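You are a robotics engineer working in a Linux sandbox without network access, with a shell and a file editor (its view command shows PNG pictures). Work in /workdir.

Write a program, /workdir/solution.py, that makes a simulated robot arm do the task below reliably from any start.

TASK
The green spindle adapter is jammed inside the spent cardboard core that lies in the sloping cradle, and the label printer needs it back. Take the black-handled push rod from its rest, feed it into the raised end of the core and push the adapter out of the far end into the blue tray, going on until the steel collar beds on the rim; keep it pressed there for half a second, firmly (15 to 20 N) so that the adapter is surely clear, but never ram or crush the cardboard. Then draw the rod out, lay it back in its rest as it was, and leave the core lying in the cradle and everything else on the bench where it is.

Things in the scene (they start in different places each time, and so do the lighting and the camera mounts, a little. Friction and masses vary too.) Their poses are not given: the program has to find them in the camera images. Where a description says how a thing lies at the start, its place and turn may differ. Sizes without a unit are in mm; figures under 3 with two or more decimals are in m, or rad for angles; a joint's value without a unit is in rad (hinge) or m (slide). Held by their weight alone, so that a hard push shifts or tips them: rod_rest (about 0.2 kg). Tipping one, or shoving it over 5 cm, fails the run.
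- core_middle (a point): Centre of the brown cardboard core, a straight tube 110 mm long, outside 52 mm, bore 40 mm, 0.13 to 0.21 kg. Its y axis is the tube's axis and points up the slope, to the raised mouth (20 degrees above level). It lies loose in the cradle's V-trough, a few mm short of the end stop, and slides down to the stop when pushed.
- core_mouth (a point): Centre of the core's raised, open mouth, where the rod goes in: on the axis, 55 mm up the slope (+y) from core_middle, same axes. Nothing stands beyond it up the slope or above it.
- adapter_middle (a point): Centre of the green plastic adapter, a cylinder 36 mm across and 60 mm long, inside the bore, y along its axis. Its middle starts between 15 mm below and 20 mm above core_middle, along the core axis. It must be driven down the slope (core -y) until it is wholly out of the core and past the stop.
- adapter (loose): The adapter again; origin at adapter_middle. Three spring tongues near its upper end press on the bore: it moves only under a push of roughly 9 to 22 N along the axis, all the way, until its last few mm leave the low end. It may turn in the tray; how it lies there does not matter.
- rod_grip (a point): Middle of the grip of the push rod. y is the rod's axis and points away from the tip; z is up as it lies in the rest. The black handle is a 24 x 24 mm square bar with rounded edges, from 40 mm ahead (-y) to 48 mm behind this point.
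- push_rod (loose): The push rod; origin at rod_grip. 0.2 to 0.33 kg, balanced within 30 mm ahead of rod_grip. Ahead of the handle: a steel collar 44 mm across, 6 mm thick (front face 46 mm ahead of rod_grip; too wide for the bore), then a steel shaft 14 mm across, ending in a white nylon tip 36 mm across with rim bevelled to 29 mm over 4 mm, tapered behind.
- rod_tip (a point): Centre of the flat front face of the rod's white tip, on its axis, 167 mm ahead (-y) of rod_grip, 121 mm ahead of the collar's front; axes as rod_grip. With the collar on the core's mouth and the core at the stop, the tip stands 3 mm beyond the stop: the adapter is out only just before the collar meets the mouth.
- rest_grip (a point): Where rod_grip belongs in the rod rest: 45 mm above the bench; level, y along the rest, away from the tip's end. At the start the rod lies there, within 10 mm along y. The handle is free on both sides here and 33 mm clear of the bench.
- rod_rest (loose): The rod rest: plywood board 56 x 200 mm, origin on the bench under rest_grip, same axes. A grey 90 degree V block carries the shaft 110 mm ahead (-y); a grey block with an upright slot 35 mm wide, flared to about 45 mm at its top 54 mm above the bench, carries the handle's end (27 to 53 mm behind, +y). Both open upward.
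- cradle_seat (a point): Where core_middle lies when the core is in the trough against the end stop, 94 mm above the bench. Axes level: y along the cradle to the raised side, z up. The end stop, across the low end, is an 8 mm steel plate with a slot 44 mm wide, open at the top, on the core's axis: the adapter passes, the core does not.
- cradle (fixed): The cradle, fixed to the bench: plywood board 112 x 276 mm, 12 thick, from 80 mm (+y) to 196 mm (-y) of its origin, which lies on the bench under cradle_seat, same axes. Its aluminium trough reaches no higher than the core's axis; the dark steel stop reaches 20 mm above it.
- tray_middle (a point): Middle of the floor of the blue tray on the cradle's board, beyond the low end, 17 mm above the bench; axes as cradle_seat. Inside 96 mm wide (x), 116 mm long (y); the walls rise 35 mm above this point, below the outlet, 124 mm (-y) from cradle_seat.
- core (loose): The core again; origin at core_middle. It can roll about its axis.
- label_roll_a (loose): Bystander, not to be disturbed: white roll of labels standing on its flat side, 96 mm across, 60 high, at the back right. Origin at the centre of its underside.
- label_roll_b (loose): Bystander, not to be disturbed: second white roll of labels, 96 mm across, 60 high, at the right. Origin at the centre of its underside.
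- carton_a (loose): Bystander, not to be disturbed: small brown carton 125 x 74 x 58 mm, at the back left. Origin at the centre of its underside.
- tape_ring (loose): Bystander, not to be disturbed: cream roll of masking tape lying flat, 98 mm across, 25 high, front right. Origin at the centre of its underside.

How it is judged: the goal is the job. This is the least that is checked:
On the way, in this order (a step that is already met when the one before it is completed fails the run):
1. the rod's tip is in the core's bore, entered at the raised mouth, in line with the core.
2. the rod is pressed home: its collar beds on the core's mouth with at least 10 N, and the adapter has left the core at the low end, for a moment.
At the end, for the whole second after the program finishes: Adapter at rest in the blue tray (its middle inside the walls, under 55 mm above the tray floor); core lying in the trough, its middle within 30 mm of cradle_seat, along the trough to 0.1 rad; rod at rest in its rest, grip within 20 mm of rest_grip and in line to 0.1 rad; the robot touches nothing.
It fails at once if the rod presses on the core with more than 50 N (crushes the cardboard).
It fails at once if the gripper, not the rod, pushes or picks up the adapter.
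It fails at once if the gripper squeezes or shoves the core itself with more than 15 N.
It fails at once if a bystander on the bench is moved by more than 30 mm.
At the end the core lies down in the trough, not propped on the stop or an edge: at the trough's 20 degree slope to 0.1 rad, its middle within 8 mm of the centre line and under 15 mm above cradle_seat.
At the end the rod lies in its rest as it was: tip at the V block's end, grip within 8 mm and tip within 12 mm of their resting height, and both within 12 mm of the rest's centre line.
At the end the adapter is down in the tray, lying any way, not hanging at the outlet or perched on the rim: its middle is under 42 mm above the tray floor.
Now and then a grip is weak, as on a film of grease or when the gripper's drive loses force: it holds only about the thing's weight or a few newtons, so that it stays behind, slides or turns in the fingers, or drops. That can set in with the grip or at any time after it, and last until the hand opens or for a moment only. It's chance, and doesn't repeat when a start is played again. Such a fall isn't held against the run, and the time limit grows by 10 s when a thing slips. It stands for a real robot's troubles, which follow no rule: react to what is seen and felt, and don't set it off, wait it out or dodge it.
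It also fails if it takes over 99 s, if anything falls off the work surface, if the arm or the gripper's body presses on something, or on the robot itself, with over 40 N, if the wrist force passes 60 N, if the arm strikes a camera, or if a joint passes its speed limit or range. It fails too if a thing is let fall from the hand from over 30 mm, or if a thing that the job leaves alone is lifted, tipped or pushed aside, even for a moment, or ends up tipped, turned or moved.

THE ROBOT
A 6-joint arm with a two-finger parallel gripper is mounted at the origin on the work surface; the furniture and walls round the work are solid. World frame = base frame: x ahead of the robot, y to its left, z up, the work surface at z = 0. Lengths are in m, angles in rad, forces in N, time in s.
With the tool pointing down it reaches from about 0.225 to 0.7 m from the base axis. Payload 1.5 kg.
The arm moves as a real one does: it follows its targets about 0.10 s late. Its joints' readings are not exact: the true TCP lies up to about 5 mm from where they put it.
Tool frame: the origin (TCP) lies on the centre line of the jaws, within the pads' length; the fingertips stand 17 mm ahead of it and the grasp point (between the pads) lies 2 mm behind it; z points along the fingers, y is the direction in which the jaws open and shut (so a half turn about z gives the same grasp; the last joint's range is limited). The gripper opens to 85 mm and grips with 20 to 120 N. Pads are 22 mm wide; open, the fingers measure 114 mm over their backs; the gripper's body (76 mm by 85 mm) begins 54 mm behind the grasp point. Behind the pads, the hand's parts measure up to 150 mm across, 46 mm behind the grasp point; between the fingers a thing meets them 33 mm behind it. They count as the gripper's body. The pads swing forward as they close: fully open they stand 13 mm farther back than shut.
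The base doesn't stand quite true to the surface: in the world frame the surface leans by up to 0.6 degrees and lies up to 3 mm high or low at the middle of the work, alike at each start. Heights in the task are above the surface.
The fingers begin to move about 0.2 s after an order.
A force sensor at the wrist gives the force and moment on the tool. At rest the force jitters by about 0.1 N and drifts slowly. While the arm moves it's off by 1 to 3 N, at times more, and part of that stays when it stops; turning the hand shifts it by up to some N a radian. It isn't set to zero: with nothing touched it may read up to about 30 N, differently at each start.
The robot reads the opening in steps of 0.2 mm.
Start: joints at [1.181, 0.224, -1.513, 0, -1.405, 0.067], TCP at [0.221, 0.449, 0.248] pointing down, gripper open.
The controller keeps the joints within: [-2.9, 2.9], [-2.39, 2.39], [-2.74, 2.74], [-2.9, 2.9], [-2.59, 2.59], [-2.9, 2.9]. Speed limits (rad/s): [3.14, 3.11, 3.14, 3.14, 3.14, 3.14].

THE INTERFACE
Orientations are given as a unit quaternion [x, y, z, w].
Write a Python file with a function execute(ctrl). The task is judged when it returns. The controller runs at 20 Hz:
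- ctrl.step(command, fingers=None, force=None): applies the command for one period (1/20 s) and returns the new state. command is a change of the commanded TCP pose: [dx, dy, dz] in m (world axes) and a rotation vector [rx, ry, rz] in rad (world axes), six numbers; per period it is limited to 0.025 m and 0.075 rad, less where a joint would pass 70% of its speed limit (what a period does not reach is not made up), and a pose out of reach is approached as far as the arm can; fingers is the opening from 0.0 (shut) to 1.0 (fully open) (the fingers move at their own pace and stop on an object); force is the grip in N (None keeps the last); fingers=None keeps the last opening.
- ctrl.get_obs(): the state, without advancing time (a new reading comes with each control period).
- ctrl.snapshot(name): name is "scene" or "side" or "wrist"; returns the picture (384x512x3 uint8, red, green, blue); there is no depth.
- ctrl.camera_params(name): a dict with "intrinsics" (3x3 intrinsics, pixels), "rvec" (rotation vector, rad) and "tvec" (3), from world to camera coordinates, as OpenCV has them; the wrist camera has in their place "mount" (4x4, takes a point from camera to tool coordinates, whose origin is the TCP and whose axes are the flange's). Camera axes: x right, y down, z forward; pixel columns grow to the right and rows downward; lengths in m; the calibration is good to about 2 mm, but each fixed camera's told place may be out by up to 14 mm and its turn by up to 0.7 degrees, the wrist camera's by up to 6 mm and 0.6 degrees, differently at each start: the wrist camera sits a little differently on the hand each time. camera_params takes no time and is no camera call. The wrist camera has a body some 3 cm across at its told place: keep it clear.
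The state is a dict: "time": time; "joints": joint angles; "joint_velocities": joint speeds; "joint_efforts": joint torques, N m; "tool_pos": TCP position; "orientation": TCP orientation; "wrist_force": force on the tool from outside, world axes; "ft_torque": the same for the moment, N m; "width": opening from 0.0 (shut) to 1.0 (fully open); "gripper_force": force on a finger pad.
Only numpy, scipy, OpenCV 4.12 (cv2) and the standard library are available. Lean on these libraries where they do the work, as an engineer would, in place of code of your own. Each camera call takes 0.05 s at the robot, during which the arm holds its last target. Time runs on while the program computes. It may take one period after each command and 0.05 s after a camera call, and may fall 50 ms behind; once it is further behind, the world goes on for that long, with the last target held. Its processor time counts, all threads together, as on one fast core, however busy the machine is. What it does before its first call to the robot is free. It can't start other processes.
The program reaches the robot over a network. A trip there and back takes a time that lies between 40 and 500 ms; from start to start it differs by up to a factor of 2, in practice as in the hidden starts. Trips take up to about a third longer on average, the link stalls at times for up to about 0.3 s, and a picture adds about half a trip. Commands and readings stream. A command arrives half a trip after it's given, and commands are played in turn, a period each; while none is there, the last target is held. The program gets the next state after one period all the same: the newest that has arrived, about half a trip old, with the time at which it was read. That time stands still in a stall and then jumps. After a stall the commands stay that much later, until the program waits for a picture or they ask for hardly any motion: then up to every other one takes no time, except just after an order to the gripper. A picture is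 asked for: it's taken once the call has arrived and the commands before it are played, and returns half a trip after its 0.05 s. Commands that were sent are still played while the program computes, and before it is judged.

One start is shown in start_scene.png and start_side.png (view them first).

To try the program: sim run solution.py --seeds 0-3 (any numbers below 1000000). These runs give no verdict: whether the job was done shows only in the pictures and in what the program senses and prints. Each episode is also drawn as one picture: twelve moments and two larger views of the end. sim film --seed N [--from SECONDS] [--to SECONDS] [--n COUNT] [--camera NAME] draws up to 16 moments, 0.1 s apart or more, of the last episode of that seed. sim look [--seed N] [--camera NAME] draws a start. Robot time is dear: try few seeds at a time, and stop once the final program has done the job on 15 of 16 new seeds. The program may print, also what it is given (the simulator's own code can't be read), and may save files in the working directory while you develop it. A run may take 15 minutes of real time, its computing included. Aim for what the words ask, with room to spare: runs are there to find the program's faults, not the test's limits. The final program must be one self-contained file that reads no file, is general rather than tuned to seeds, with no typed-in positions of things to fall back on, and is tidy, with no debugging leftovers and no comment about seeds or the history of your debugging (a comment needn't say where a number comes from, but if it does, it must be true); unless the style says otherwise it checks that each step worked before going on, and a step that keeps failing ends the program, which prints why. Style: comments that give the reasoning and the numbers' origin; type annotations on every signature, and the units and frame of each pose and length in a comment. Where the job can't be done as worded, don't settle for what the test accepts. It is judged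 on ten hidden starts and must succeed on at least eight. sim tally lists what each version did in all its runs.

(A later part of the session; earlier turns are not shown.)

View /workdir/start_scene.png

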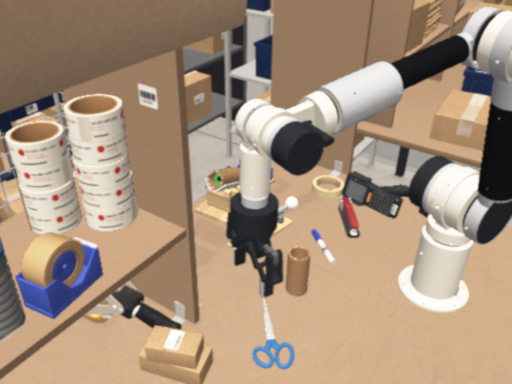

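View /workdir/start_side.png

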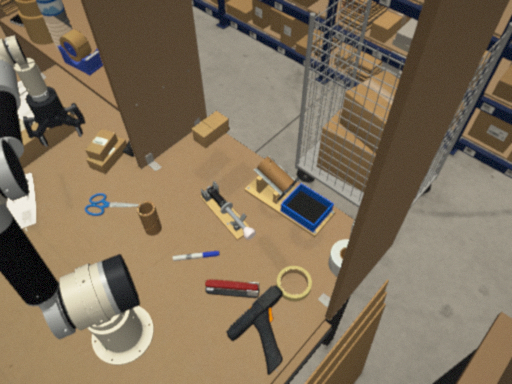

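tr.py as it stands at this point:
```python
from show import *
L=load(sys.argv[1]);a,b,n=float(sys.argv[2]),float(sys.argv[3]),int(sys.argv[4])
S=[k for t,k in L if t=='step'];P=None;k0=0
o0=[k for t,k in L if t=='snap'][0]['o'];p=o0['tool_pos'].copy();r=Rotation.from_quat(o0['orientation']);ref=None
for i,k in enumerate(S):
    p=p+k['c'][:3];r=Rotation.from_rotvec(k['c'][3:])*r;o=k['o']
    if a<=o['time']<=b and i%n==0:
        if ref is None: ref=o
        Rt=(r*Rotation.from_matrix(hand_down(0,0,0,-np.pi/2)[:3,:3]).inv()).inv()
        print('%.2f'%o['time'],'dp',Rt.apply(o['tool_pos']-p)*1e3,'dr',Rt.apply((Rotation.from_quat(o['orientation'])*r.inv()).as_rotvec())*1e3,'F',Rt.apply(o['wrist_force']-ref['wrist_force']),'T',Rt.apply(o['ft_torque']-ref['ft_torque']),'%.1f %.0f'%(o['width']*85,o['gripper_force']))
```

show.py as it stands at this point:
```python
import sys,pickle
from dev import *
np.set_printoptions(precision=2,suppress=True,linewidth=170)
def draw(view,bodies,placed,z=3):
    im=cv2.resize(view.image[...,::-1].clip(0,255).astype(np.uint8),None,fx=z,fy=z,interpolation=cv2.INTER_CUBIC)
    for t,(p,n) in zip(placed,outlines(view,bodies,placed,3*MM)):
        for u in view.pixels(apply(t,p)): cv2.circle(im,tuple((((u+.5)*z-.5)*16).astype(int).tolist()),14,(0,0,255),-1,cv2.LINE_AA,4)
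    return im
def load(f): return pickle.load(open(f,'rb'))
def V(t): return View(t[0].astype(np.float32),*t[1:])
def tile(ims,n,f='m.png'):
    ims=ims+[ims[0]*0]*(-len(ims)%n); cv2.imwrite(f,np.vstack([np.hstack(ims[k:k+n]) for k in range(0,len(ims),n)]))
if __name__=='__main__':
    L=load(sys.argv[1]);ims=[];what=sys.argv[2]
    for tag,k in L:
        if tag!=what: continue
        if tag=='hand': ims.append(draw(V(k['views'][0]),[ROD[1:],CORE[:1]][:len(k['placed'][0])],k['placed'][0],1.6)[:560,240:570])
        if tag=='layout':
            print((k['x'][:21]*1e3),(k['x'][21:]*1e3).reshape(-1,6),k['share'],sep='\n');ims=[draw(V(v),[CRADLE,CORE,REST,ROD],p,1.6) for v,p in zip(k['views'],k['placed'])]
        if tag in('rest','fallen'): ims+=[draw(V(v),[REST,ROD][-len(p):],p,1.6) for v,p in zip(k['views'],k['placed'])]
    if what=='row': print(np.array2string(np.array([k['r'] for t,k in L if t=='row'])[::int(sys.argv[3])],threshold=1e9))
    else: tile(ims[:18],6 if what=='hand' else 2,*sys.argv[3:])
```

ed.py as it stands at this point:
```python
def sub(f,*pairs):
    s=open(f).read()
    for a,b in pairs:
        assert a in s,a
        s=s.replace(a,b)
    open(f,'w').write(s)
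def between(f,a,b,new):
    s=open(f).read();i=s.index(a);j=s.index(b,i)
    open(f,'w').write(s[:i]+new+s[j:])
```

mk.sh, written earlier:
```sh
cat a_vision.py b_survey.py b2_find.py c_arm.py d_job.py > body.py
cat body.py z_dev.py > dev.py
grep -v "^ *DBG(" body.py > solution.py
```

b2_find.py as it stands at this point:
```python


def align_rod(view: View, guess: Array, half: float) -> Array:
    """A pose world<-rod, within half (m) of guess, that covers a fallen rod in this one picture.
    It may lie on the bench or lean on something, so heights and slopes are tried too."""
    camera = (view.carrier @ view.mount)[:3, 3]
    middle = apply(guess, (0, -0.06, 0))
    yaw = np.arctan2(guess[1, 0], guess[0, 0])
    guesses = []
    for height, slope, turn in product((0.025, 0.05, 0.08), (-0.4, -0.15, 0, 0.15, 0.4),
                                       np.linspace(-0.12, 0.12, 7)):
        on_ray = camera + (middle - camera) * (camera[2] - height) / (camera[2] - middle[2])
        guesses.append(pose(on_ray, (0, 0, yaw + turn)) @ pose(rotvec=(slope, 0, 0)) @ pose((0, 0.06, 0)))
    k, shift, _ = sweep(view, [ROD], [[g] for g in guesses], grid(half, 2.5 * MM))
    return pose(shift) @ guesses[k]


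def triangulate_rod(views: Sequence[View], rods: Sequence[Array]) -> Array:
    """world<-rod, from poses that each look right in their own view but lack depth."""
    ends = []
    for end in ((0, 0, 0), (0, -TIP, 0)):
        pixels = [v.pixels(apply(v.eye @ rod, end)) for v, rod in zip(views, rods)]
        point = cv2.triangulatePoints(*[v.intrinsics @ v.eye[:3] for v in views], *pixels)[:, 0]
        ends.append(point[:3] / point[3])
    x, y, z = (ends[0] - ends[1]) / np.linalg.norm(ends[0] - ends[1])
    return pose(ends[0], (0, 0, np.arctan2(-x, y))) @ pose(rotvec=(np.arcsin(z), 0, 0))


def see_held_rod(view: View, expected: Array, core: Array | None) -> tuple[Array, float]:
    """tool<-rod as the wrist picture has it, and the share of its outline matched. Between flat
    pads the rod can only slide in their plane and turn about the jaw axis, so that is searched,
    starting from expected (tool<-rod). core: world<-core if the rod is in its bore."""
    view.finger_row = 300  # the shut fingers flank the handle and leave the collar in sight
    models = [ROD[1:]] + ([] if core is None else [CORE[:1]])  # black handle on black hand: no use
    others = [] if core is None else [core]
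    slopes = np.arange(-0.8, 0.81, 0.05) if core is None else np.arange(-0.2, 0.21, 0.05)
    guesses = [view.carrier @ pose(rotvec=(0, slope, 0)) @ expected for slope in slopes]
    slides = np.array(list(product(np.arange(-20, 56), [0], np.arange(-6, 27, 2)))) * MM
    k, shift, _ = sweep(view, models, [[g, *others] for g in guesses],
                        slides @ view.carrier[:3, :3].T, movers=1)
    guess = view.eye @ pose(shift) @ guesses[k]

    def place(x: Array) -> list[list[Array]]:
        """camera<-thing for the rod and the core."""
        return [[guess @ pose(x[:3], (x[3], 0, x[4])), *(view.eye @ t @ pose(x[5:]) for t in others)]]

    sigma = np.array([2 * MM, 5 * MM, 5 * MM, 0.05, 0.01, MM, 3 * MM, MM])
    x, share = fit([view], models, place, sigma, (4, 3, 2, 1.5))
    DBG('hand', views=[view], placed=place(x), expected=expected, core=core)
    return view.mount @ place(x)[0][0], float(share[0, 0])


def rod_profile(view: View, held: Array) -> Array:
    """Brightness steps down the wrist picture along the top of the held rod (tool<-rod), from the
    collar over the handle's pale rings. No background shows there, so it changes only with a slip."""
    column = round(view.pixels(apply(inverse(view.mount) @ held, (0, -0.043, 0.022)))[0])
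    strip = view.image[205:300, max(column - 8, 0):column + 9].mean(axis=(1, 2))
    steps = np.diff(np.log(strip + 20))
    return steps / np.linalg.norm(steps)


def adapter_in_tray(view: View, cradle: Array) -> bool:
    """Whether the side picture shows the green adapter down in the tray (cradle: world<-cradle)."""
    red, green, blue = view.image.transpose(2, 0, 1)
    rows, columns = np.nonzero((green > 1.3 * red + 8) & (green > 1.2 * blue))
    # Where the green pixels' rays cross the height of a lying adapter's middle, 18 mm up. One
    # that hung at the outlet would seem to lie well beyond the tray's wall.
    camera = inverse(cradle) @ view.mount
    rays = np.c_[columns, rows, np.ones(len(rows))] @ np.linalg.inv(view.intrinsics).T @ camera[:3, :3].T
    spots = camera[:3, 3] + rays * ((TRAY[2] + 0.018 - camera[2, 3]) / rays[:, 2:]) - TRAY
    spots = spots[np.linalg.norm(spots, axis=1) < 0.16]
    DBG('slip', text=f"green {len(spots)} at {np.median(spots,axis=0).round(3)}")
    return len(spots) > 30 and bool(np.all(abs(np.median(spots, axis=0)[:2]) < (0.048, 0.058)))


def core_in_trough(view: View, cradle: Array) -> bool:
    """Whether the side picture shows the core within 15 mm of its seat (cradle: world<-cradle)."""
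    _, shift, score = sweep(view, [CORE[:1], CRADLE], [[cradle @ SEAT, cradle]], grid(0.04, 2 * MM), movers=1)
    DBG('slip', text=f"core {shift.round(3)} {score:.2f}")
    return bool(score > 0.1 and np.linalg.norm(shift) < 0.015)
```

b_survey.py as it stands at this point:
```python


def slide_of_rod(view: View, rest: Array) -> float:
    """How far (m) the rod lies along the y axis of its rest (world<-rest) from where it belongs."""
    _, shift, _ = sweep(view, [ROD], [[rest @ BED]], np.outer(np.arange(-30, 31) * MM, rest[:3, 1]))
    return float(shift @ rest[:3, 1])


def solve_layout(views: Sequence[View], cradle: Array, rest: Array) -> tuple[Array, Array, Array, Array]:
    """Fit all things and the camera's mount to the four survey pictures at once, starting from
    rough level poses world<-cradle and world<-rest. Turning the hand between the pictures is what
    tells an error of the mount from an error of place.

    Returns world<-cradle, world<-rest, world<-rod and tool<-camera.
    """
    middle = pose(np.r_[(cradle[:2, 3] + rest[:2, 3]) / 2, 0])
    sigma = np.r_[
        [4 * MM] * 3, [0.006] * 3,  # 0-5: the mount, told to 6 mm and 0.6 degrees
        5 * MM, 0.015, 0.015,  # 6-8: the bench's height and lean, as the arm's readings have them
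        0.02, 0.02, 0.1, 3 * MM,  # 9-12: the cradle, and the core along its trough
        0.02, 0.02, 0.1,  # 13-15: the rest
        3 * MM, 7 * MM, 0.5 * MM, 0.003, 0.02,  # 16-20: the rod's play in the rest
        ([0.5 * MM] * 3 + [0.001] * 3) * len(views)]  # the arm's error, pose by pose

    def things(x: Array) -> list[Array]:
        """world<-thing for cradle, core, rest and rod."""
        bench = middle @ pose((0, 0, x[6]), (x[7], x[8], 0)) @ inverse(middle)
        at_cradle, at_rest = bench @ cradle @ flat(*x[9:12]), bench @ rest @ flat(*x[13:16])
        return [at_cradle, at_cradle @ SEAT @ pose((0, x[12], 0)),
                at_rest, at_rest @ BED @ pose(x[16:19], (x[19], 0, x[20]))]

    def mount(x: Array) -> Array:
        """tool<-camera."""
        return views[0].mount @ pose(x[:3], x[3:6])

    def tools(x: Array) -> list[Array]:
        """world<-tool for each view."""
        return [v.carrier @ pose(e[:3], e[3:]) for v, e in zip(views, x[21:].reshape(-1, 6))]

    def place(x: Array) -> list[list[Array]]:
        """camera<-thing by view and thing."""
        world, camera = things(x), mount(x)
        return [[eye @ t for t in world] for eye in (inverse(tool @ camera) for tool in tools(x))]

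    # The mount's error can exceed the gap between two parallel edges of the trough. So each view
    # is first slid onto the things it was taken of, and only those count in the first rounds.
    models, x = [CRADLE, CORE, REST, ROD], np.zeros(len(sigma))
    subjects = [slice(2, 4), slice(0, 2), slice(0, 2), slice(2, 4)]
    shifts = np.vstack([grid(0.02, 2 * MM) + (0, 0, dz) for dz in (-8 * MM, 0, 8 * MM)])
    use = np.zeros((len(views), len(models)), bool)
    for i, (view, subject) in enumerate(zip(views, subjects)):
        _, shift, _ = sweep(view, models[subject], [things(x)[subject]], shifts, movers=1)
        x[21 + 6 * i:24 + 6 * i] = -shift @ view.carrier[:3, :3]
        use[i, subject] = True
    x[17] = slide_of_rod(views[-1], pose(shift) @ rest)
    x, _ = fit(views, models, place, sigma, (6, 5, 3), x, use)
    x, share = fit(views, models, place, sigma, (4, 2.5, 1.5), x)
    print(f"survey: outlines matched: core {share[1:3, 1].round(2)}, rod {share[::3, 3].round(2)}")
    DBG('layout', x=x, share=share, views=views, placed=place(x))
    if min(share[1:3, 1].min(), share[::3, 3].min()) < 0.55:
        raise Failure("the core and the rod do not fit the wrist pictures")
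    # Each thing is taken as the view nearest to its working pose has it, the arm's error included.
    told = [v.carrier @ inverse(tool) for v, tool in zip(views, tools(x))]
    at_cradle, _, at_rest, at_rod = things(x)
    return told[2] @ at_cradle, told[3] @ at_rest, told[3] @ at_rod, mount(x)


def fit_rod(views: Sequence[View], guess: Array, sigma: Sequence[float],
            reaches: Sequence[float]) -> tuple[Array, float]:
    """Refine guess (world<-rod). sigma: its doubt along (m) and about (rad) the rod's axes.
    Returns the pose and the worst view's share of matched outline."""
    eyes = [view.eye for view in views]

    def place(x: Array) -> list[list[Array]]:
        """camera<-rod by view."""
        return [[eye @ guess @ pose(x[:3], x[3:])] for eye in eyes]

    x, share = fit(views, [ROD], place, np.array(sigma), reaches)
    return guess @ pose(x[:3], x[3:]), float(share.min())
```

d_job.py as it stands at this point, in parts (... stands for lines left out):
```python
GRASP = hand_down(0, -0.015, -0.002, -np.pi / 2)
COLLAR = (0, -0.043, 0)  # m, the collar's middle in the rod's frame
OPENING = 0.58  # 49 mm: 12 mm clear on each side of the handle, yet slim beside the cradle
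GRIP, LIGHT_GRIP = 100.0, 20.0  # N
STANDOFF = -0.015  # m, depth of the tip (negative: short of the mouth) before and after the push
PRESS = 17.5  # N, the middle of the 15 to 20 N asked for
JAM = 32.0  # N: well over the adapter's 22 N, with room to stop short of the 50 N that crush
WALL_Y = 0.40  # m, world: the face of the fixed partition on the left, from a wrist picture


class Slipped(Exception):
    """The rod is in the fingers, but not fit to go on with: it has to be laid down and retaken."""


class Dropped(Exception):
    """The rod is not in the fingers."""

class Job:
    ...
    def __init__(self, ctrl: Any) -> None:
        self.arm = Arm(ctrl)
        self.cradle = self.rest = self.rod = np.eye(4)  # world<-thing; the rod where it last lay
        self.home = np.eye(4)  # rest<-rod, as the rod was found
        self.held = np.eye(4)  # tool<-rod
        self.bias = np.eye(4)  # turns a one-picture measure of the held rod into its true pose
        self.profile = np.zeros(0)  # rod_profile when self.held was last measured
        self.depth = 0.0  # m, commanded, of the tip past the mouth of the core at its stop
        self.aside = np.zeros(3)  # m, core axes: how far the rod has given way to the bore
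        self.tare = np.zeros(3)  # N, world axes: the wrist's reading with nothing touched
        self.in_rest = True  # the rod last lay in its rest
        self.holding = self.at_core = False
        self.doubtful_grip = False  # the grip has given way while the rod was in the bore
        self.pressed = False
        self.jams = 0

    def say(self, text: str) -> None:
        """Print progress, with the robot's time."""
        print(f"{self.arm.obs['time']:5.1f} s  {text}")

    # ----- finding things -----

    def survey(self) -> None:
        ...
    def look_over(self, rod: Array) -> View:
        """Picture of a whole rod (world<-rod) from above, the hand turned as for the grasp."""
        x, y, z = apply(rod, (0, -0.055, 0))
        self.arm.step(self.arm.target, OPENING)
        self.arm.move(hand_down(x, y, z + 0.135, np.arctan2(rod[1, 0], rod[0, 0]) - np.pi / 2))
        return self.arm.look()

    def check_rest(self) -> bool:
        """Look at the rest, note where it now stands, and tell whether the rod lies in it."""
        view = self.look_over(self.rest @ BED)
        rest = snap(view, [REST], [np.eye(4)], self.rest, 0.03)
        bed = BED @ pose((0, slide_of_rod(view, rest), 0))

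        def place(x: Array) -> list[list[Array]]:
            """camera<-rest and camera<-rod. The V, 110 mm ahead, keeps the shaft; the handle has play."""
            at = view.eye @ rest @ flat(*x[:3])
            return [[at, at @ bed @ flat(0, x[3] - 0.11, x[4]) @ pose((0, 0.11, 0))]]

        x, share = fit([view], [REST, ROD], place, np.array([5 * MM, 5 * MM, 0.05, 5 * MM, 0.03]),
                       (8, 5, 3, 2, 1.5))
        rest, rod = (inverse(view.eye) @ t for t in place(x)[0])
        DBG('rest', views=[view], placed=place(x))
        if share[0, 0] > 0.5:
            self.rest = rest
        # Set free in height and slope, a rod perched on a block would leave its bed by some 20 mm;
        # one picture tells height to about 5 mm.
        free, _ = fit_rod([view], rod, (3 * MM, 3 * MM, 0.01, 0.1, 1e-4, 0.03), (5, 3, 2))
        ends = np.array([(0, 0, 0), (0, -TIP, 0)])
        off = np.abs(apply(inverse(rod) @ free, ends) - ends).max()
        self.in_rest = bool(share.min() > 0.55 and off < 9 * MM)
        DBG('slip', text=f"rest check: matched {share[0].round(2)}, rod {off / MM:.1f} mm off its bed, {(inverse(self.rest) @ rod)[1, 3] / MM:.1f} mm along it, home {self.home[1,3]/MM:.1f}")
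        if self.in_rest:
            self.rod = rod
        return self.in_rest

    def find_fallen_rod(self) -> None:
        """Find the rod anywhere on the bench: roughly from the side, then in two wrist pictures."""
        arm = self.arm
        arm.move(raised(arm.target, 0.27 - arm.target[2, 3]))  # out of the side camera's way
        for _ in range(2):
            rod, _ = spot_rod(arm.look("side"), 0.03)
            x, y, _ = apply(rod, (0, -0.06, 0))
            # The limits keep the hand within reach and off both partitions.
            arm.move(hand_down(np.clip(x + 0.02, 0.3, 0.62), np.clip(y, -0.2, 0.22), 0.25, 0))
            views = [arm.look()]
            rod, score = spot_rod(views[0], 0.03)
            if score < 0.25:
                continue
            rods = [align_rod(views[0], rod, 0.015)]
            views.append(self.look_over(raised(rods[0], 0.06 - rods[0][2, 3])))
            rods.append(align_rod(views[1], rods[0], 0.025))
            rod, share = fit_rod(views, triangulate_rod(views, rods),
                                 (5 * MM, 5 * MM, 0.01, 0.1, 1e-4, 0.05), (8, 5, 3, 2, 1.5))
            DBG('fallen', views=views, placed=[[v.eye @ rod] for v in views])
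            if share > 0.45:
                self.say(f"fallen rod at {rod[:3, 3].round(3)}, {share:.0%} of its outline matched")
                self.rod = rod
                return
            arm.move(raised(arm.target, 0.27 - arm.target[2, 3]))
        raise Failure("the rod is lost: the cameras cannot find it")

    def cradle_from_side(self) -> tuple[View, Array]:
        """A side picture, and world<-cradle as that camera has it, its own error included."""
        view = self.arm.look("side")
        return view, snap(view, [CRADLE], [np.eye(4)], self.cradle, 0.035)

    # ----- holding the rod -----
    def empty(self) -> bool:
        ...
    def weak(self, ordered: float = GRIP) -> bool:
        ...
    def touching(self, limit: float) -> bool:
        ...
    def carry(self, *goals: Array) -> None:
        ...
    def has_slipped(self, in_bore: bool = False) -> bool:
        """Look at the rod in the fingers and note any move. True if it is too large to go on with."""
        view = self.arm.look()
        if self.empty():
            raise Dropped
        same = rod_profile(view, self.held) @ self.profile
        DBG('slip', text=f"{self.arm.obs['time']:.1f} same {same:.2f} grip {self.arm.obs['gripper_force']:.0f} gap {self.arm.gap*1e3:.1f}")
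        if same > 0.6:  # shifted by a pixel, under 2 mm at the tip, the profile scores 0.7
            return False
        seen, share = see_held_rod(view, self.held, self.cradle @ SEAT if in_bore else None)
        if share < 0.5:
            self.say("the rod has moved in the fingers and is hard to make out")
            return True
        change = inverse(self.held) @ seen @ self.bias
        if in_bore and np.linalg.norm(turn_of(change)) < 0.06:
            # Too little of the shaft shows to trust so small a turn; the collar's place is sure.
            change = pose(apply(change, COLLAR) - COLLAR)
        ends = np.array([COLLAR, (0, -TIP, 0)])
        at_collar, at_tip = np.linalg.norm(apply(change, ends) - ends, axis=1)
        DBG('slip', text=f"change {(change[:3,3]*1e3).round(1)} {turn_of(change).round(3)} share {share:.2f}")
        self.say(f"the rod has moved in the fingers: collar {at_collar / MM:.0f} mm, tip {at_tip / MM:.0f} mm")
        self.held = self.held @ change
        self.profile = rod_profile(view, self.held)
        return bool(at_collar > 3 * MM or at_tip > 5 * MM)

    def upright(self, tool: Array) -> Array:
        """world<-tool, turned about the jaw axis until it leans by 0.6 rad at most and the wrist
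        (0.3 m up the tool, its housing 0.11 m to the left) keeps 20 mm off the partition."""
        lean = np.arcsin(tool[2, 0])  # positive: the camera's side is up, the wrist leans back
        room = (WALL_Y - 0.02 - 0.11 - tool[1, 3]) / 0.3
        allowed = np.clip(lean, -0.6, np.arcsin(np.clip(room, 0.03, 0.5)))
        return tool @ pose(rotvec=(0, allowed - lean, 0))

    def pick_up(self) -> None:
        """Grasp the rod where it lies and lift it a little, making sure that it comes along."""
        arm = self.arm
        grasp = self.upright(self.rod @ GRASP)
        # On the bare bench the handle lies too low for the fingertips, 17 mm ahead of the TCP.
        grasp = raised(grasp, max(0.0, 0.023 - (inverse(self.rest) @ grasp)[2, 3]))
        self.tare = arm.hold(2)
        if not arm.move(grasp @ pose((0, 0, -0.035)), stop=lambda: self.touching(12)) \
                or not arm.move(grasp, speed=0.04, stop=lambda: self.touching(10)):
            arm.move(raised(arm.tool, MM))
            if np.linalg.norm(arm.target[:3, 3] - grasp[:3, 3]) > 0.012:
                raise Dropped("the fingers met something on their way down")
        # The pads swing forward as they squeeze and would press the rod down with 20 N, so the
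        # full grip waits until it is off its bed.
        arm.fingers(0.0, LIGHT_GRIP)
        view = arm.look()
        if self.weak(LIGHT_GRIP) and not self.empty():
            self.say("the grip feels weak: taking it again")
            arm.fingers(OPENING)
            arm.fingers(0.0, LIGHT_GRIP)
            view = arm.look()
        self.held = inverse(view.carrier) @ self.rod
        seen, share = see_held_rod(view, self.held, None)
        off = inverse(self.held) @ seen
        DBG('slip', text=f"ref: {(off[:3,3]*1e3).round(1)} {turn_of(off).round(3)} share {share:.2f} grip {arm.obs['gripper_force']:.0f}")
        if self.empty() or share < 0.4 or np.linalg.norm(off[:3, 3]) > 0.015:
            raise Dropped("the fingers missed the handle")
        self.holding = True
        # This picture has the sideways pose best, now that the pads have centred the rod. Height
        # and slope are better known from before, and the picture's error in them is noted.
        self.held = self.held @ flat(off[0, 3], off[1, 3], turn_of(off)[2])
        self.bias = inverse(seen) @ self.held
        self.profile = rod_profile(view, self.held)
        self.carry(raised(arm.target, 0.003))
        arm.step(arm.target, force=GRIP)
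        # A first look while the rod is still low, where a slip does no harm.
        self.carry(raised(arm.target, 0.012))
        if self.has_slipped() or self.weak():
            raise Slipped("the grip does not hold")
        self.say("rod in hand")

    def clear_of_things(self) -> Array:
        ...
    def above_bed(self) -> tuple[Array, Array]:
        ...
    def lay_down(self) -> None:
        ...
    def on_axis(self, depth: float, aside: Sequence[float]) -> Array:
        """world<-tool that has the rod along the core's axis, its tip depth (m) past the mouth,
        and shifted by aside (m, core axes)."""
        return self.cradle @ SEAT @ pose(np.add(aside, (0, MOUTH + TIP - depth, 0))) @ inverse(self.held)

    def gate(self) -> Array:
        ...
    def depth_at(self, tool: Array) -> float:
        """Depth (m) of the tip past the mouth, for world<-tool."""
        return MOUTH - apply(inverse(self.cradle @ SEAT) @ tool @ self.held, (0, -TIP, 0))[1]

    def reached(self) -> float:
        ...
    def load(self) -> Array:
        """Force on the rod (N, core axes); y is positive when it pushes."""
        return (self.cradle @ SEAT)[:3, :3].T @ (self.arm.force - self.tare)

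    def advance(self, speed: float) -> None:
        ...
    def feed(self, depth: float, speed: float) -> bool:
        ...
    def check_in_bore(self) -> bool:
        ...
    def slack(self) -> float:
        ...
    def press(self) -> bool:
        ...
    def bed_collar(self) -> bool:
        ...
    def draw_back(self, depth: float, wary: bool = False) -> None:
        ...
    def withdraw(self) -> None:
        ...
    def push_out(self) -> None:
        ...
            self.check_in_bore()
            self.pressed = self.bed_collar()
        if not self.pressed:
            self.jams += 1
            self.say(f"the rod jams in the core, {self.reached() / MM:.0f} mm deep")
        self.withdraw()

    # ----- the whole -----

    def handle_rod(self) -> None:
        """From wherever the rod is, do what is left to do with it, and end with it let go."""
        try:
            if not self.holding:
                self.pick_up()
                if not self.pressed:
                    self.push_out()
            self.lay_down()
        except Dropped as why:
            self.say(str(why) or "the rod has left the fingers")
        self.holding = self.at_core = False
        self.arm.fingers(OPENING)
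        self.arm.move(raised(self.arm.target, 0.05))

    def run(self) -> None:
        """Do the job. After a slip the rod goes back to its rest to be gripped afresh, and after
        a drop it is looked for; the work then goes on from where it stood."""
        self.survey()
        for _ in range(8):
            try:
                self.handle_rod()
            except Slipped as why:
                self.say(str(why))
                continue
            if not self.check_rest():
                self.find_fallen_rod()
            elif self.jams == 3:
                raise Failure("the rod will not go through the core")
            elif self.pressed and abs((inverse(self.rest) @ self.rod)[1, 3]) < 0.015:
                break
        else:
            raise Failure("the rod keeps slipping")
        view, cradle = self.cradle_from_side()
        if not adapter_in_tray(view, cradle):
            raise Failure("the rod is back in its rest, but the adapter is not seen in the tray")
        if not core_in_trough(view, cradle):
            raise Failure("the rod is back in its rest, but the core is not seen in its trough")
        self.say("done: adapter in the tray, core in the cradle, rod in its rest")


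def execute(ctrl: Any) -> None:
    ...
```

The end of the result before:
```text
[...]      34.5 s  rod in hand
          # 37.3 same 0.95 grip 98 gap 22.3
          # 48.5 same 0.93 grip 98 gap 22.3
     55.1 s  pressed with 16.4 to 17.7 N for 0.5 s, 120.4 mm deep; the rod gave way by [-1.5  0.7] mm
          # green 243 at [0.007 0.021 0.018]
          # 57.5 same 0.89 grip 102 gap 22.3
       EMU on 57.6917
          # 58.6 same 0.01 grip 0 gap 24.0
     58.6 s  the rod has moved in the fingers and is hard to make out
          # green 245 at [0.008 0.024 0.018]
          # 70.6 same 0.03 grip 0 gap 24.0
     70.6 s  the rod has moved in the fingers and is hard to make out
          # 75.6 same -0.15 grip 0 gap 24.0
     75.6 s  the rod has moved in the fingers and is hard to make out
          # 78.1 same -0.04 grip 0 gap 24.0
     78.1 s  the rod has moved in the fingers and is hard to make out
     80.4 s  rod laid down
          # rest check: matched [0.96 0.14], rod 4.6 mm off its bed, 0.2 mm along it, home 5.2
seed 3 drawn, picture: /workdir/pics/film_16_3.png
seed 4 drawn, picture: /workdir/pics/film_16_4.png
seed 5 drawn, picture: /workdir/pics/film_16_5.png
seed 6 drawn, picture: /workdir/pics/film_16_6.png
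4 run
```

```bash
cd /workdir; python3 tr.py d/r334701.pkl 13.9 15.8 2; python3 show.py d/r350961.pkl hand m2.png; sim film --seed 4 --from 26 --to 50 --n 12 --camera side;  sim film --seed 6 --from 57.5 --to 88.7 --n 12 --camera side
```

```text
13.91 dp [-0.05  0.55  0.57] dr [-1.17 -0.28  0.86] F [0. 0. 0.] T [0. 0. 0.] 23.5 24
14.01 dp [-0.03  0.54  0.58] dr [-1.18 -0.32  0.88] F [ 0.15  0.06 -0.16] T [ 0.02 -0.01  0.01] 23.5 24
14.49 dp [-0.02  0.55  0.46] dr [-1.14 -0.34  0.87] F [0.17 0.11 0.15] T [ 0.01 -0.01 -0.  ] 23.5 24
14.59 dp [ 0.    0.58 -0.4 ] dr [-1.12 -0.38  0.85] F [0.1  0.34 0.01] T [0.02 0.   0.01] 23.5 24
14.59 dp [ 0.01  0.6  -1.58] dr [-1.12 -0.38  0.85] F [0.1  0.34 0.01] T [0.02 0.   0.01] 23.5 24
14.59 dp [ 0.02  0.61 -2.35] dr [-1.12 -0.38  0.85] F [0.1  0.34 0.01] T [0.02 0.   0.01] 23.5 24
14.89 dp [ 0.02  0.62 -2.4 ] dr [-1.09 -0.37  0.84] F [-0.12  0.11 -0.07] T [ 0.01 -0.01  0.  ] 23.5 24
14.99 dp [ 0.01  0.61 -3.7 ] dr [-1.14 -0.33  0.86] F [-0.07  0.25 -0.05] T [0.01 0.01 0.01] 23.5 24
15.09 dp [ 0.04  0.67 -6.78] dr [-1.21 -0.31  0.84] F [-4.75 -3.87 21.06] T [-0.64  0.91 -0.03] 22.3 90
15.19 dp [ 0.13  0.65 -5.85] dr [-0.78 -0.61  0.52] F [1.46 1.58 3.86] T [ 0.28 -0.25 -0.02] 22.3 98
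15.29 dp [ 0.08  0.38 -3.62] dr [-0.3  -0.57  0.27] F [ 2.37  0.82 -7.1 ] T [ 0.1  -0.47  0.02] 22.3 98
15.38 dp [-0.89 -1.02 -0.29] dr [-3.3   2.45 -0.03] F [  2.47   0.6  -10.52] T [-0.06 -0.49  0.05] 22.3 98
15.49 dp [-1.13 -1.45  3.46] dr [-2.93  2.42 -0.21] F [  2.49   0.19 -10.29] T [-0.04 -0.53  0.07] 22.3 98
15.59 dp [-1.09 -1.44  3.07] dr [-2.85  2.3  -0.25] F [  2.18   0.16 -10.42] T [-0.05 -0.49  0.06] 22.3 98
15.68 dp [-1.05 -1.37 -1.1 ] dr [-2.82  2.3  -0.3 ] F [  2.58   0.22 -10.2 ] T [-0.04 -0.5   0.08] 22.3 98
15.79 dp [-0.46 -0.75 -9.19] dr [-1.65  0.74 -0.75] F [ 2.79  0.16 -9.98] T [-0.03 -0.53  0.07] 22.3 98
picture: /workdir/pics/part_0_4.png
picture: /workdir/pics/part_1_6.png
```

View /workdir/pics/part_0_4.png

View /workdir/pics/part_1_6.png

View /workdir/m2.png

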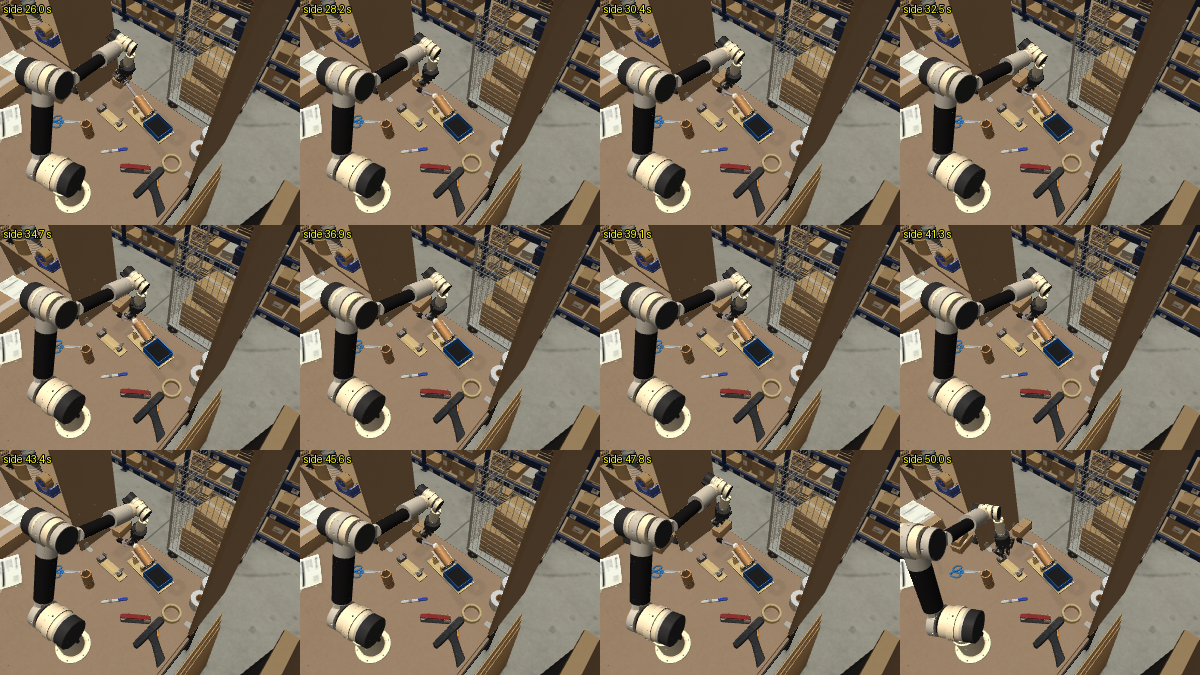

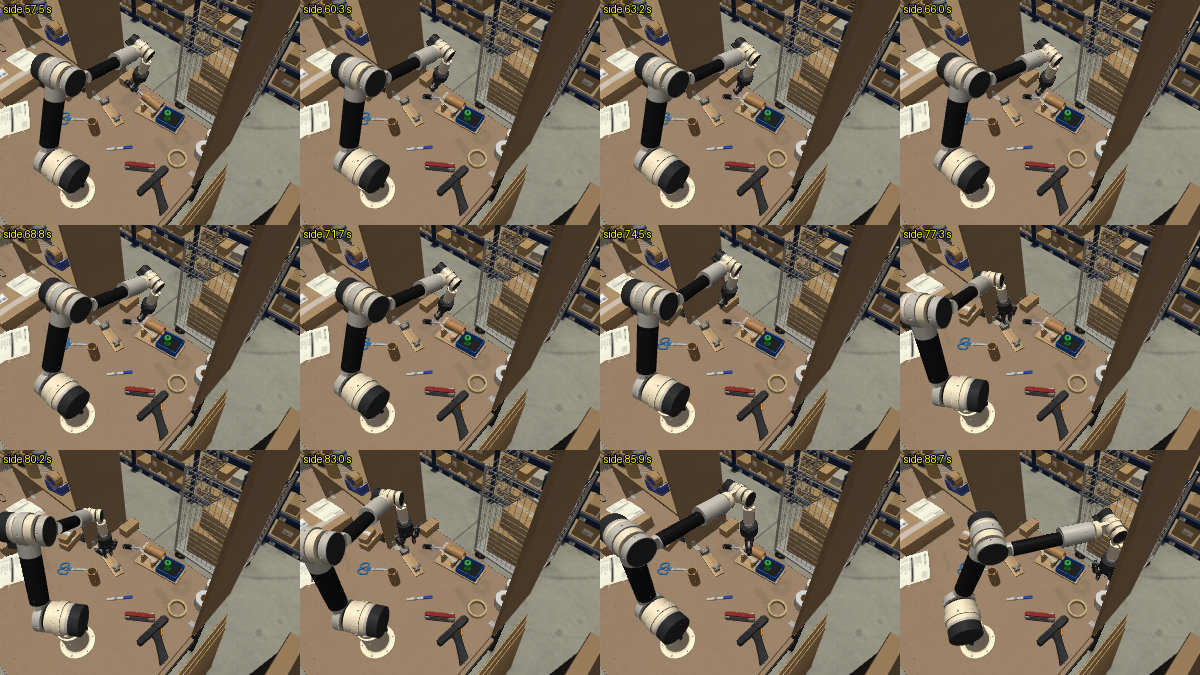

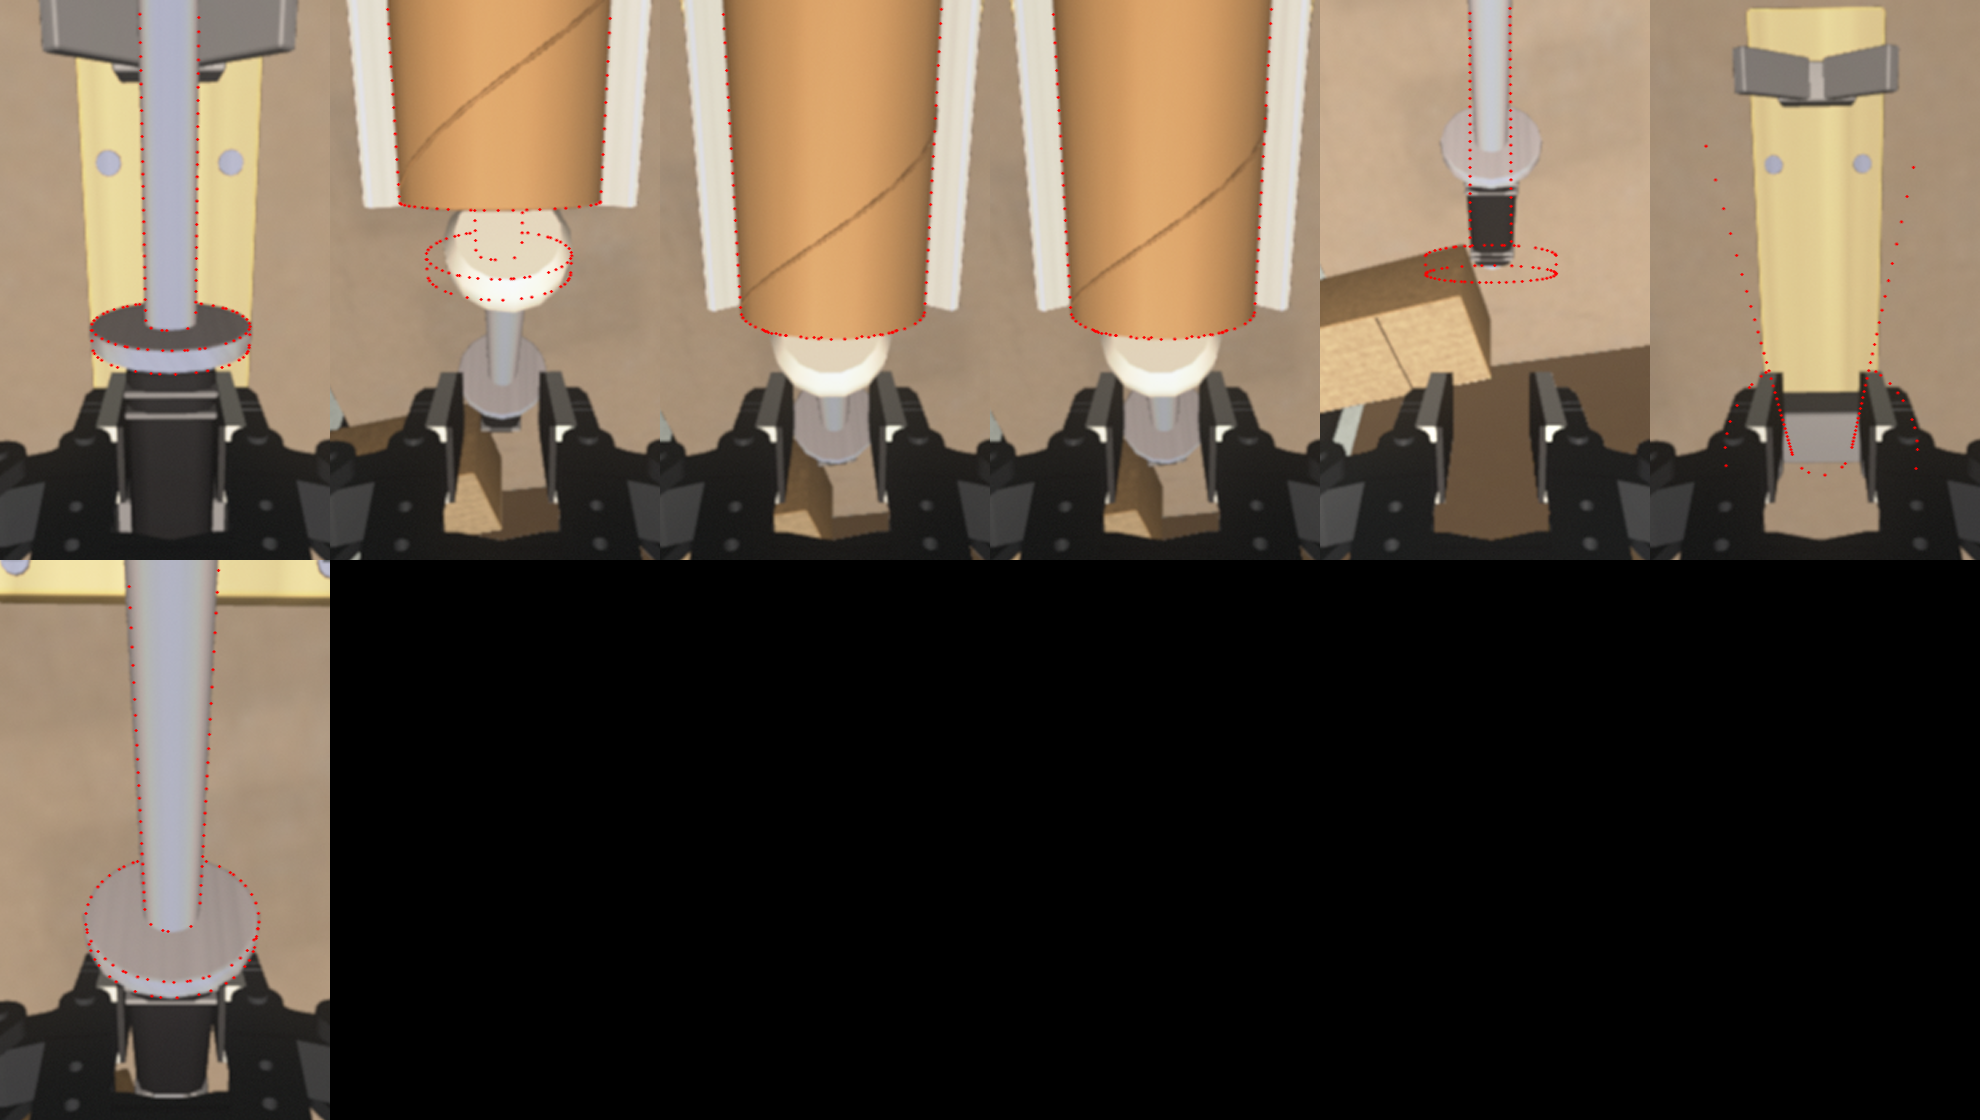

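```bash
cd /workdir; python3 - <<'E'
from ed import *
f='b2_find.py'
between(f,"def align_rod(","def triangulate_rod",'''def variants(view: View, rod: Array) -> list[Array]:
    """Poses (world<-rod) that show much as rod does in this view: higher or lower along the line
    of sight, more or less sloping, and turned a little."""
    middle = apply(rod, (0, -0.04, 0))
    sight = middle - (view.carrier @ view.mount)[:3, 3]
    return [pose(middle + sight * rise / sight[2], (0, 0, turn)) @ pose(rotvec=turn_of(rod))
            @ pose(rotvec=(slope, 0, 0)) @ pose((0, 0.04, 0))
            for rise, slope, turn in product((-0.025, 0, 0.03), (-0.5, -0.3, -0.12, 0.05, 0.25),
                                             np.linspace(-0.12, 0.12, 5))]


def hanging_in(core: Array) -> list[Array]:
    """Poses (world<-rod) of a rod that was lost with its tip in the core (world<-core): its shaft
    then lies on the mouth's lower rim, 13 mm under the axis, and its handle sinks."""
    rim = core @ pose((0, MOUTH, -0.013))
    rods = [rim @ pose(rotvec=(-sag, 0, 0)) @ flat(0, 0, turn) @ pose((0, TIP - depth, 0))
            for sag, turn, depth in product(np.arange(0.1, 1.1, 0.15), (-0.12, 0, 0.12), np.arange(0, 0.125, 0.02))]
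    return [rod for rod in rods if rod[2, 3] > 0.015]


def align_rod(view: View, guesses: Sequence[Array], core: Array, half: float) -> tuple[Array, float]:
    """The guess (world<-rod), shifted by up to half (m), that best covers the rod in this one
    picture, and its score. The core (world<-core) may hide part of it."""
    k, shift, score = sweep(view, [ROD, CORE[:1]], [[g, core] for g in guesses], grid(half, 2.5 * MM), movers=1)
    return pose(shift) @ guesses[k], score


''')
sub(f,("for end in ((0, 0, 0), (0, -TIP, 0)):","for end in ((0, 0.04, 0), (0, -0.08, 0)):"),
("@ pose(rotvec=(np.arcsin(z), 0, 0))","@ pose(rotvec=(np.arcsin(z), 0, 0)) @ pose((0, -0.04, 0))"),
("    DBG('slip', text=f\"green {len(spots)} at {np.median(spots,axis=0).round(3)}\")","    DBG('slip', text=f\"green {len(spots)} at {np.median(spots,axis=0).round(3) if len(spots) else 0}\")"))
f='b_survey.py'
s=open(f).read();s=s[:s.index("def fit_rod(")]+'''def fit_rod(views: Sequence[View], guess: Array, core: Array, sigma: Sequence[float],
            reaches: Sequence[float]) -> tuple[Array, float]:
    """Refine guess (world<-rod), part of which the core (world<-core) may hide. sigma: its doubt
    along (m) and about (rad) the rod's axes. Returns the pose and the worst view's matched share."""
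    eyes = [view.eye for view in views]

    def place(x: Array) -> list[list[Array]]:
        """camera<-rod and camera<-core by view."""
        return [[eye @ guess @ pose(x[:3], x[3:]), eye @ core] for eye in eyes]

    x, share = fit(views, [ROD, CORE[:1]], place, np.array(sigma), reaches,
                   use=np.array([[True, False]] * len(views)))
    return guess @ pose(x[:3], x[3:]), float(share[:, 0].min())
''';open(f,'w').write(s)
f='d_job.py'
sub(f,("self.cradle @ SEAT if in_bore","self.core if in_bore"),("(self.cradle @ SEAT)[:3, :3]","self.core[:3, :3]"),("inverse(self.cradle @ SEAT)","inverse(self.core)"),("return self.cradle @ SEAT @ pose(","return self.core @ pose("),
('''    def say(self''','''    @property
    def core(self) -> Array:
        """world<-core, the core against its stop."""
        return self.cradle @ SEAT

    def say(self'''),
("fit_rod([view], rod, (3","fit_rod([view], rod, self.core, (3"),
('''        self.arm.move(hand_down(x, y, z + 0.135, np.arctan2(rod[1, 0], rod[0, 0]) - np.pi / 2))
''','''        self.arm.move(hand_down(*in_the_open(x, y), z + 0.135, np.arctan2(rod[1, 0], rod[0, 0]) - np.pi / 2))
'''),
('''class Slipped(''','''def in_the_open(x: float, y: float) -> tuple[float, float]:
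    """The nearest place (m, world) over which the upright hand can turn freely: within the arm's
    reach, and 0.15 m or more from the partitions at y = 0.40 and y = -0.38."""
    return float(np.clip(x, 0.28, 0.62)), float(np.clip(y, -0.2, WALL_Y - 0.15))


class Slipped('''),
('''        self.holding = self.at_core = False
        self.doubtful''','''        self.holding = self.at_core = False
        self.lost_at = np.eye(4)  # world<-rod when the hand last let go of it or lost it
        self.doubtful'''),
('''        self.carry(raised(arm.target, 0.003))
        arm.step(arm.target, force=GRIP)
        # A first look while the rod is still low, where a slip does no harm.
        self.carry(raised(arm.target, 0.012))
''','''        # A first look while the rod is still low, where a slip does no harm.
        arm.move(raised(arm.target, 0.015))
        arm.step(arm.target, force=GRIP)
        arm.hold(2)
'''),
('''        if share < 0.5:
            self.say("the rod has moved in the fingers and is hard to make out")
            return True
''','''        if share < 0.5:
            if self.arm.obs["gripper_force"] < 1:
                raise Dropped
            if in_bore:  # no pushing on blind: the fingers themselves might meet the core
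                self.draw_back(STANDOFF)
                raise Slipped("the rod has moved in the fingers and is hard to make out")
            self.say("the rod has moved in the fingers and is hard to make out")
            return True
'''),
('''                self.pick_up()
                if not self.pressed:
                    self.push_out()
''','''                self.pick_up()
                tip = apply(inverse(self.core) @ self.rod, (0, -TIP, 0))
                if np.all(abs(tip) < (0.03, MOUTH, 0.07)):
                    self.free_from_core()
                # A rod that could only be gripped askew goes to its rest for a square grip first.
                elif not self.pressed and np.linalg.norm(turn_of(GRASP @ self.held)) < 0.15:
                    self.push_out()
'''),
('''        self.holding = self.at_core = False
        self.arm.fingers(OPENING)''','''        if self.holding:
            self.lost_at = self.arm.tool @ self.held
        self.holding = self.at_core = False
        self.arm.fingers(OPENING)'''),
('''    # ----- the whole''','''    def free_from_core(self) -> None:
        """Raise a rod that was picked up hanging in the core into line with it, and draw it out."""
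        tip = apply(self.rod, (0, -TIP, 0))
        self.depth = min(np.linalg.norm(tip - apply(self.core, (0, MOUTH, 0))), 0.09)
        self.aside = np.zeros(3)
        self.arm.move(self.on_axis(self.depth, self.aside), speed=0.06)
        self.arm.settle()
        self.tare = self.arm.hold(4)
        self.at_core = True
        self.draw_back(STANDOFF)

    # ----- the whole'''),
('''            elif self.pressed and abs((inverse(self.rest) @ self.rod)[1, 3]) < 0.015:
                break
''','''            elif self.pressed and self.back_home():
                break
'''),
('''    def run(self)''','''    def back_home(self) -> bool:
        """Whether the rod in its rest lies as it was found. One that has dropped in further along
        is laid again, unless the 15 s that takes would overrun the 99 s."""
        along = (inverse(self.rest) @ self.rod)[1, 3]
        return abs(along - self.home[1, 3]) < 6 * MM or (self.arm.obs["time"] > 82 and abs(along) < 0.018)

    def run(self)'''))
between(f,"    def find_fallen_rod","    def cradle_from_side",'''    def find_fallen_rod(self) -> None:
        """Find the rod in two wrist pictures: where it was lost, or else where the side camera
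        has it."""
        arm = self.arm
        rough = self.lost_at
        for _ in range(2):
            x, y, _ = apply(rough, (0, -0.04, 0))
            arm.move(hand_down(*in_the_open(x, y), 0.27, 0))
            views = [arm.look()]
            guesses = variants(views[0], spot_rod(views[0], 0.04)[0]) + hanging_in(self.core)
            first, _ = align_rod(views[0], guesses, self.core, 0.0125)
            views.append(self.look_over(raised(first, max(0.08 - first[2, 3], 0))))
            second, _ = align_rod(views[1], variants(views[1], first), self.core, 0.025)
            rod, share = fit_rod(views, triangulate_rod(views, [first, second]), self.core,
                                 (5 * MM, 5 * MM, 0.01, 0.1, 1e-4, 0.05), (8, 5, 3, 2, 1.5))
            DBG('fallen', views=views, placed=[[v.eye @ rod] for v in views])
            if share > 0.5:
                self.say(f"fallen rod at {rod[:3, 3].round(3)}, {share:.0%} of its outline matched")
                self.rod = rod
                return
            arm.move(raised(arm.target, max(0.27 - arm.target[2, 3], 0)))  # out of the side camera's way
            rough, _ = spot_rod(arm.look("side"), 0.04)
        raise Failure("the rod is lost: the cameras cannot find it")

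''')
between(f,"    def upright(","    def pick_up",'''    def upright(self, tool: Array) -> Array:
        """world<-tool, turned about the jaw axis as little as will do for it to lean by 0.6 rad at
        most, and for the wrist (0.3 m up the tool, its housing 0.11 m to the left) to keep 20 mm
        off the partition."""
        for turn in sorted(np.linspace(-1.2, 1.2, 121), key=abs):
            option = tool @ pose(rotvec=(0, turn, 0))
            if -option[2, 2] > np.cos(0.6) and apply(option, (0, 0, -0.3))[1] < WALL_Y - 0.11 - 0.02:
                return option
        raise Failure("the rod is too near the partition for the hand")

''')
E
cat > e1.py <<'E'
EMU={352216:(lambda j:j.pressed and j.depth<.075,26,.4),
350961:(lambda j:j.at_core and j.depth>.03,23.7,99),
334701:(lambda j:j.pressed and j.depth<.075,23.8,99)}
E
sh mk.sh; cat dev.py z_emu.py e1.py > emu.py; sim run emu.py --seeds 3,4,6
```

```text
seed 3: ran (68.24 s, 3.67 s of it while the program computed)
  peaks (forces smoothed over 0.04 s; joint_speed as a share of its limit): {'wrist_N': 16.61, 'joint_speed': 0.49}
  printed:
    d/r352216.pkl
    survey: outlines matched: core [0.92 1.  ], rod [0.76 0.77]
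     10.8 s  rod at [0.461 0.241 0.04 ], cradle at [ 0.523 -0.019 -0.   ]
          # ref: [0.3 0.3 2.6] [ 0.015 -0.    -0.001] share 0.86 grip 22
          # 16.4 same 0.97 grip 101 gap 22.3
     16.4 s  rod in hand
          # 19.3 same 0.96 grip 101 gap 22.3
          # 29.9 same 0.93 grip 101 gap 22.3
     37.1 s  pressed with 16.7 to 17.8 N for 0.5 s, 120.3 mm deep; the rod gave way by [0.  0.7] mm
          # green 263 at [0.002 0.011 0.018]
          # 39.6 same 0.90 grip 103 gap 22.3
       EMU on 39.8333
       EMU off 40.2667
     41.0 s  the rod has left the fingers
          # rest check: matched [0.95 0.08], rod 3.5 mm off its bed, 0.7 mm along it, home 3.2
     50.3 s  fallen rod at [0.542 0.166 0.026], 81% of its outline matched
          # ref: [ 0.2 -0.1  5.4] [ 0.031 -0.     0.   ] share 0.85 grip 24
          # 55.6 same 0.96 grip 99 gap 22.6
     55.6 s  rod in hand
          # 61.2 same 0.95 grip 99 gap 22.6
     63.1 s  rod laid down
          # rest check: matched [0.96 0.82], rod 3.3 mm off its bed, 4.1 mm along it, home 3.2
          # green 268 at [0.002 0.011 0.018]
          # core [-0.04  -0.024  0.   ] 0.19
    stopped: the rod is back in its rest, but the core is not seen in its trough
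seed 4: ran (54.74 s, 2.66 s of it while the program computed)
  peaks (forces smoothed over 0.04 s; joint_speed as a share of its limit): {'wrist_N': 15.84, 'joint_speed': 0.26}
  printed:
    d/r350961.pkl
    survey: outlines matched: core [0.91 0.99], rod [0.81 0.91]
     10.4 s  rod at [0.417 0.225 0.04 ], cradle at [ 0.547  0.058 -0.005]
          # ref: [ 0.2  0.2 -1.4] [ 0.012 -0.     0.001] share 0.92 grip 21
          # 15.9 same 0.98 grip 101 gap 22.3
     15.9 s  rod in hand
          # 18.8 same 0.96 grip 101 gap 22.3
       EMU on 23.9417
          # 29.6 same 0.99 grip 11 gap 23.8
     37.5 s  pressed with 16.4 to 17.0 N for 0.5 s, 120.8 mm deep; the rod gave way by [ 0. -0.] mm
          # green 233 at [0.    0.008 0.018]
          # 38.7 same 0.91 grip 10 gap 23.8
     39.3 s  pressed with 16.8 to 17.2 N for 0.5 s, 120.8 mm deep; the rod gave way by [ 0. -0.] mm
          # green 237 at [0.002 0.008 0.018]
          # 40.7 same 0.91 grip 10 gap 23.8
     41.3 s  pressed with 16.7 to 17.2 N for 0.5 s, 120.8 mm deep; the rod gave way by [ 0. -0.] mm
          # 45.6 same 0.99 grip 10 gap 23.8
          # 47.8 same 0.99 grip 10 gap 23.8
     49.7 s  rod laid down
          # rest check: matched [0.96 0.82], rod 3.9 mm off its bed, 7.2 mm along it, home 7.2
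          # green 236 at [0.003 0.008 0.018]
          # core [ 0.    -0.002  0.   ] 0.41
     53.1 s  done: adapter in the tray, core in the cradle, rod in its rest
seed 6: ran (64.61 s, 2.69 s of it while the program computed)
  peaks (forces smoothed over 0.04 s; joint_speed as a share of its limit): {'wrist_N': 16.63, 'joint_speed': 0.46}
  printed:
    d/r334701.pkl
    survey: outlines matched: core [0.9 1. ], rod [0.82 0.89]
     10.4 s  rod at [0.42  0.268 0.043], cradle at [ 0.57   0.062 -0.002]
          # ref: [-0.3  0.9 -0.5] [ 0.011 -0.     0.003] share 0.92 grip 24
          # 16.0 same 0.95 grip 101 gap 22.1
     16.0 s  rod in hand
          # 19.1 same 0.95 grip 102 gap 22.3
          # 30.2 same 0.92 grip 102 gap 22.1
     36.9 s  pressed with 16.6 to 17.7 N for 0.5 s, 120.4 mm deep; the rod gave way by [-1.5  0.9] mm
          # green 247 at [0.006 0.023 0.018]
          # 39.2 same 0.91 grip 103 gap 22.1
       EMU on 39.475
          # 40.4 same 0.98 grip 4 gap 23.8
     49.5 s  pressed with 16.5 to 16.9 N for 0.5 s, 120.8 mm deep; the rod gave way by [-1.4  2.2] mm
          # green 246 at [0.006 0.023 0.018]
          # 50.6 same 0.72 grip 7 gap 23.8
     51.1 s  pressed with 16.9 to 17.2 N for 0.5 s, 120.8 mm deep; the rod gave way by [-1.4  2.2] mm
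          # 55.5 same 0.79 grip 4 gap 23.8
          # 57.9 same 0.82 grip 4 gap 23.8
     59.8 s  rod laid down
          # rest check: matched [0.93 0.88], rod 2.4 mm off its bed, 5.0 mm along it, home 5.2
          # green 246 at [0.005 0.023 0.018]
          # core [ 0.    -0.002  0.   ] 0.40
     63.0 s  done: adapter in the tray, core in the cradle, rod in its rest
seed 3 drawn, picture: /workdir/pics/film_19_3.png
seed 4 drawn, picture: /workdir/pics/film_19_4.png
seed 6 drawn, picture: /workdir/pics/film_19_6.png
3 run
```

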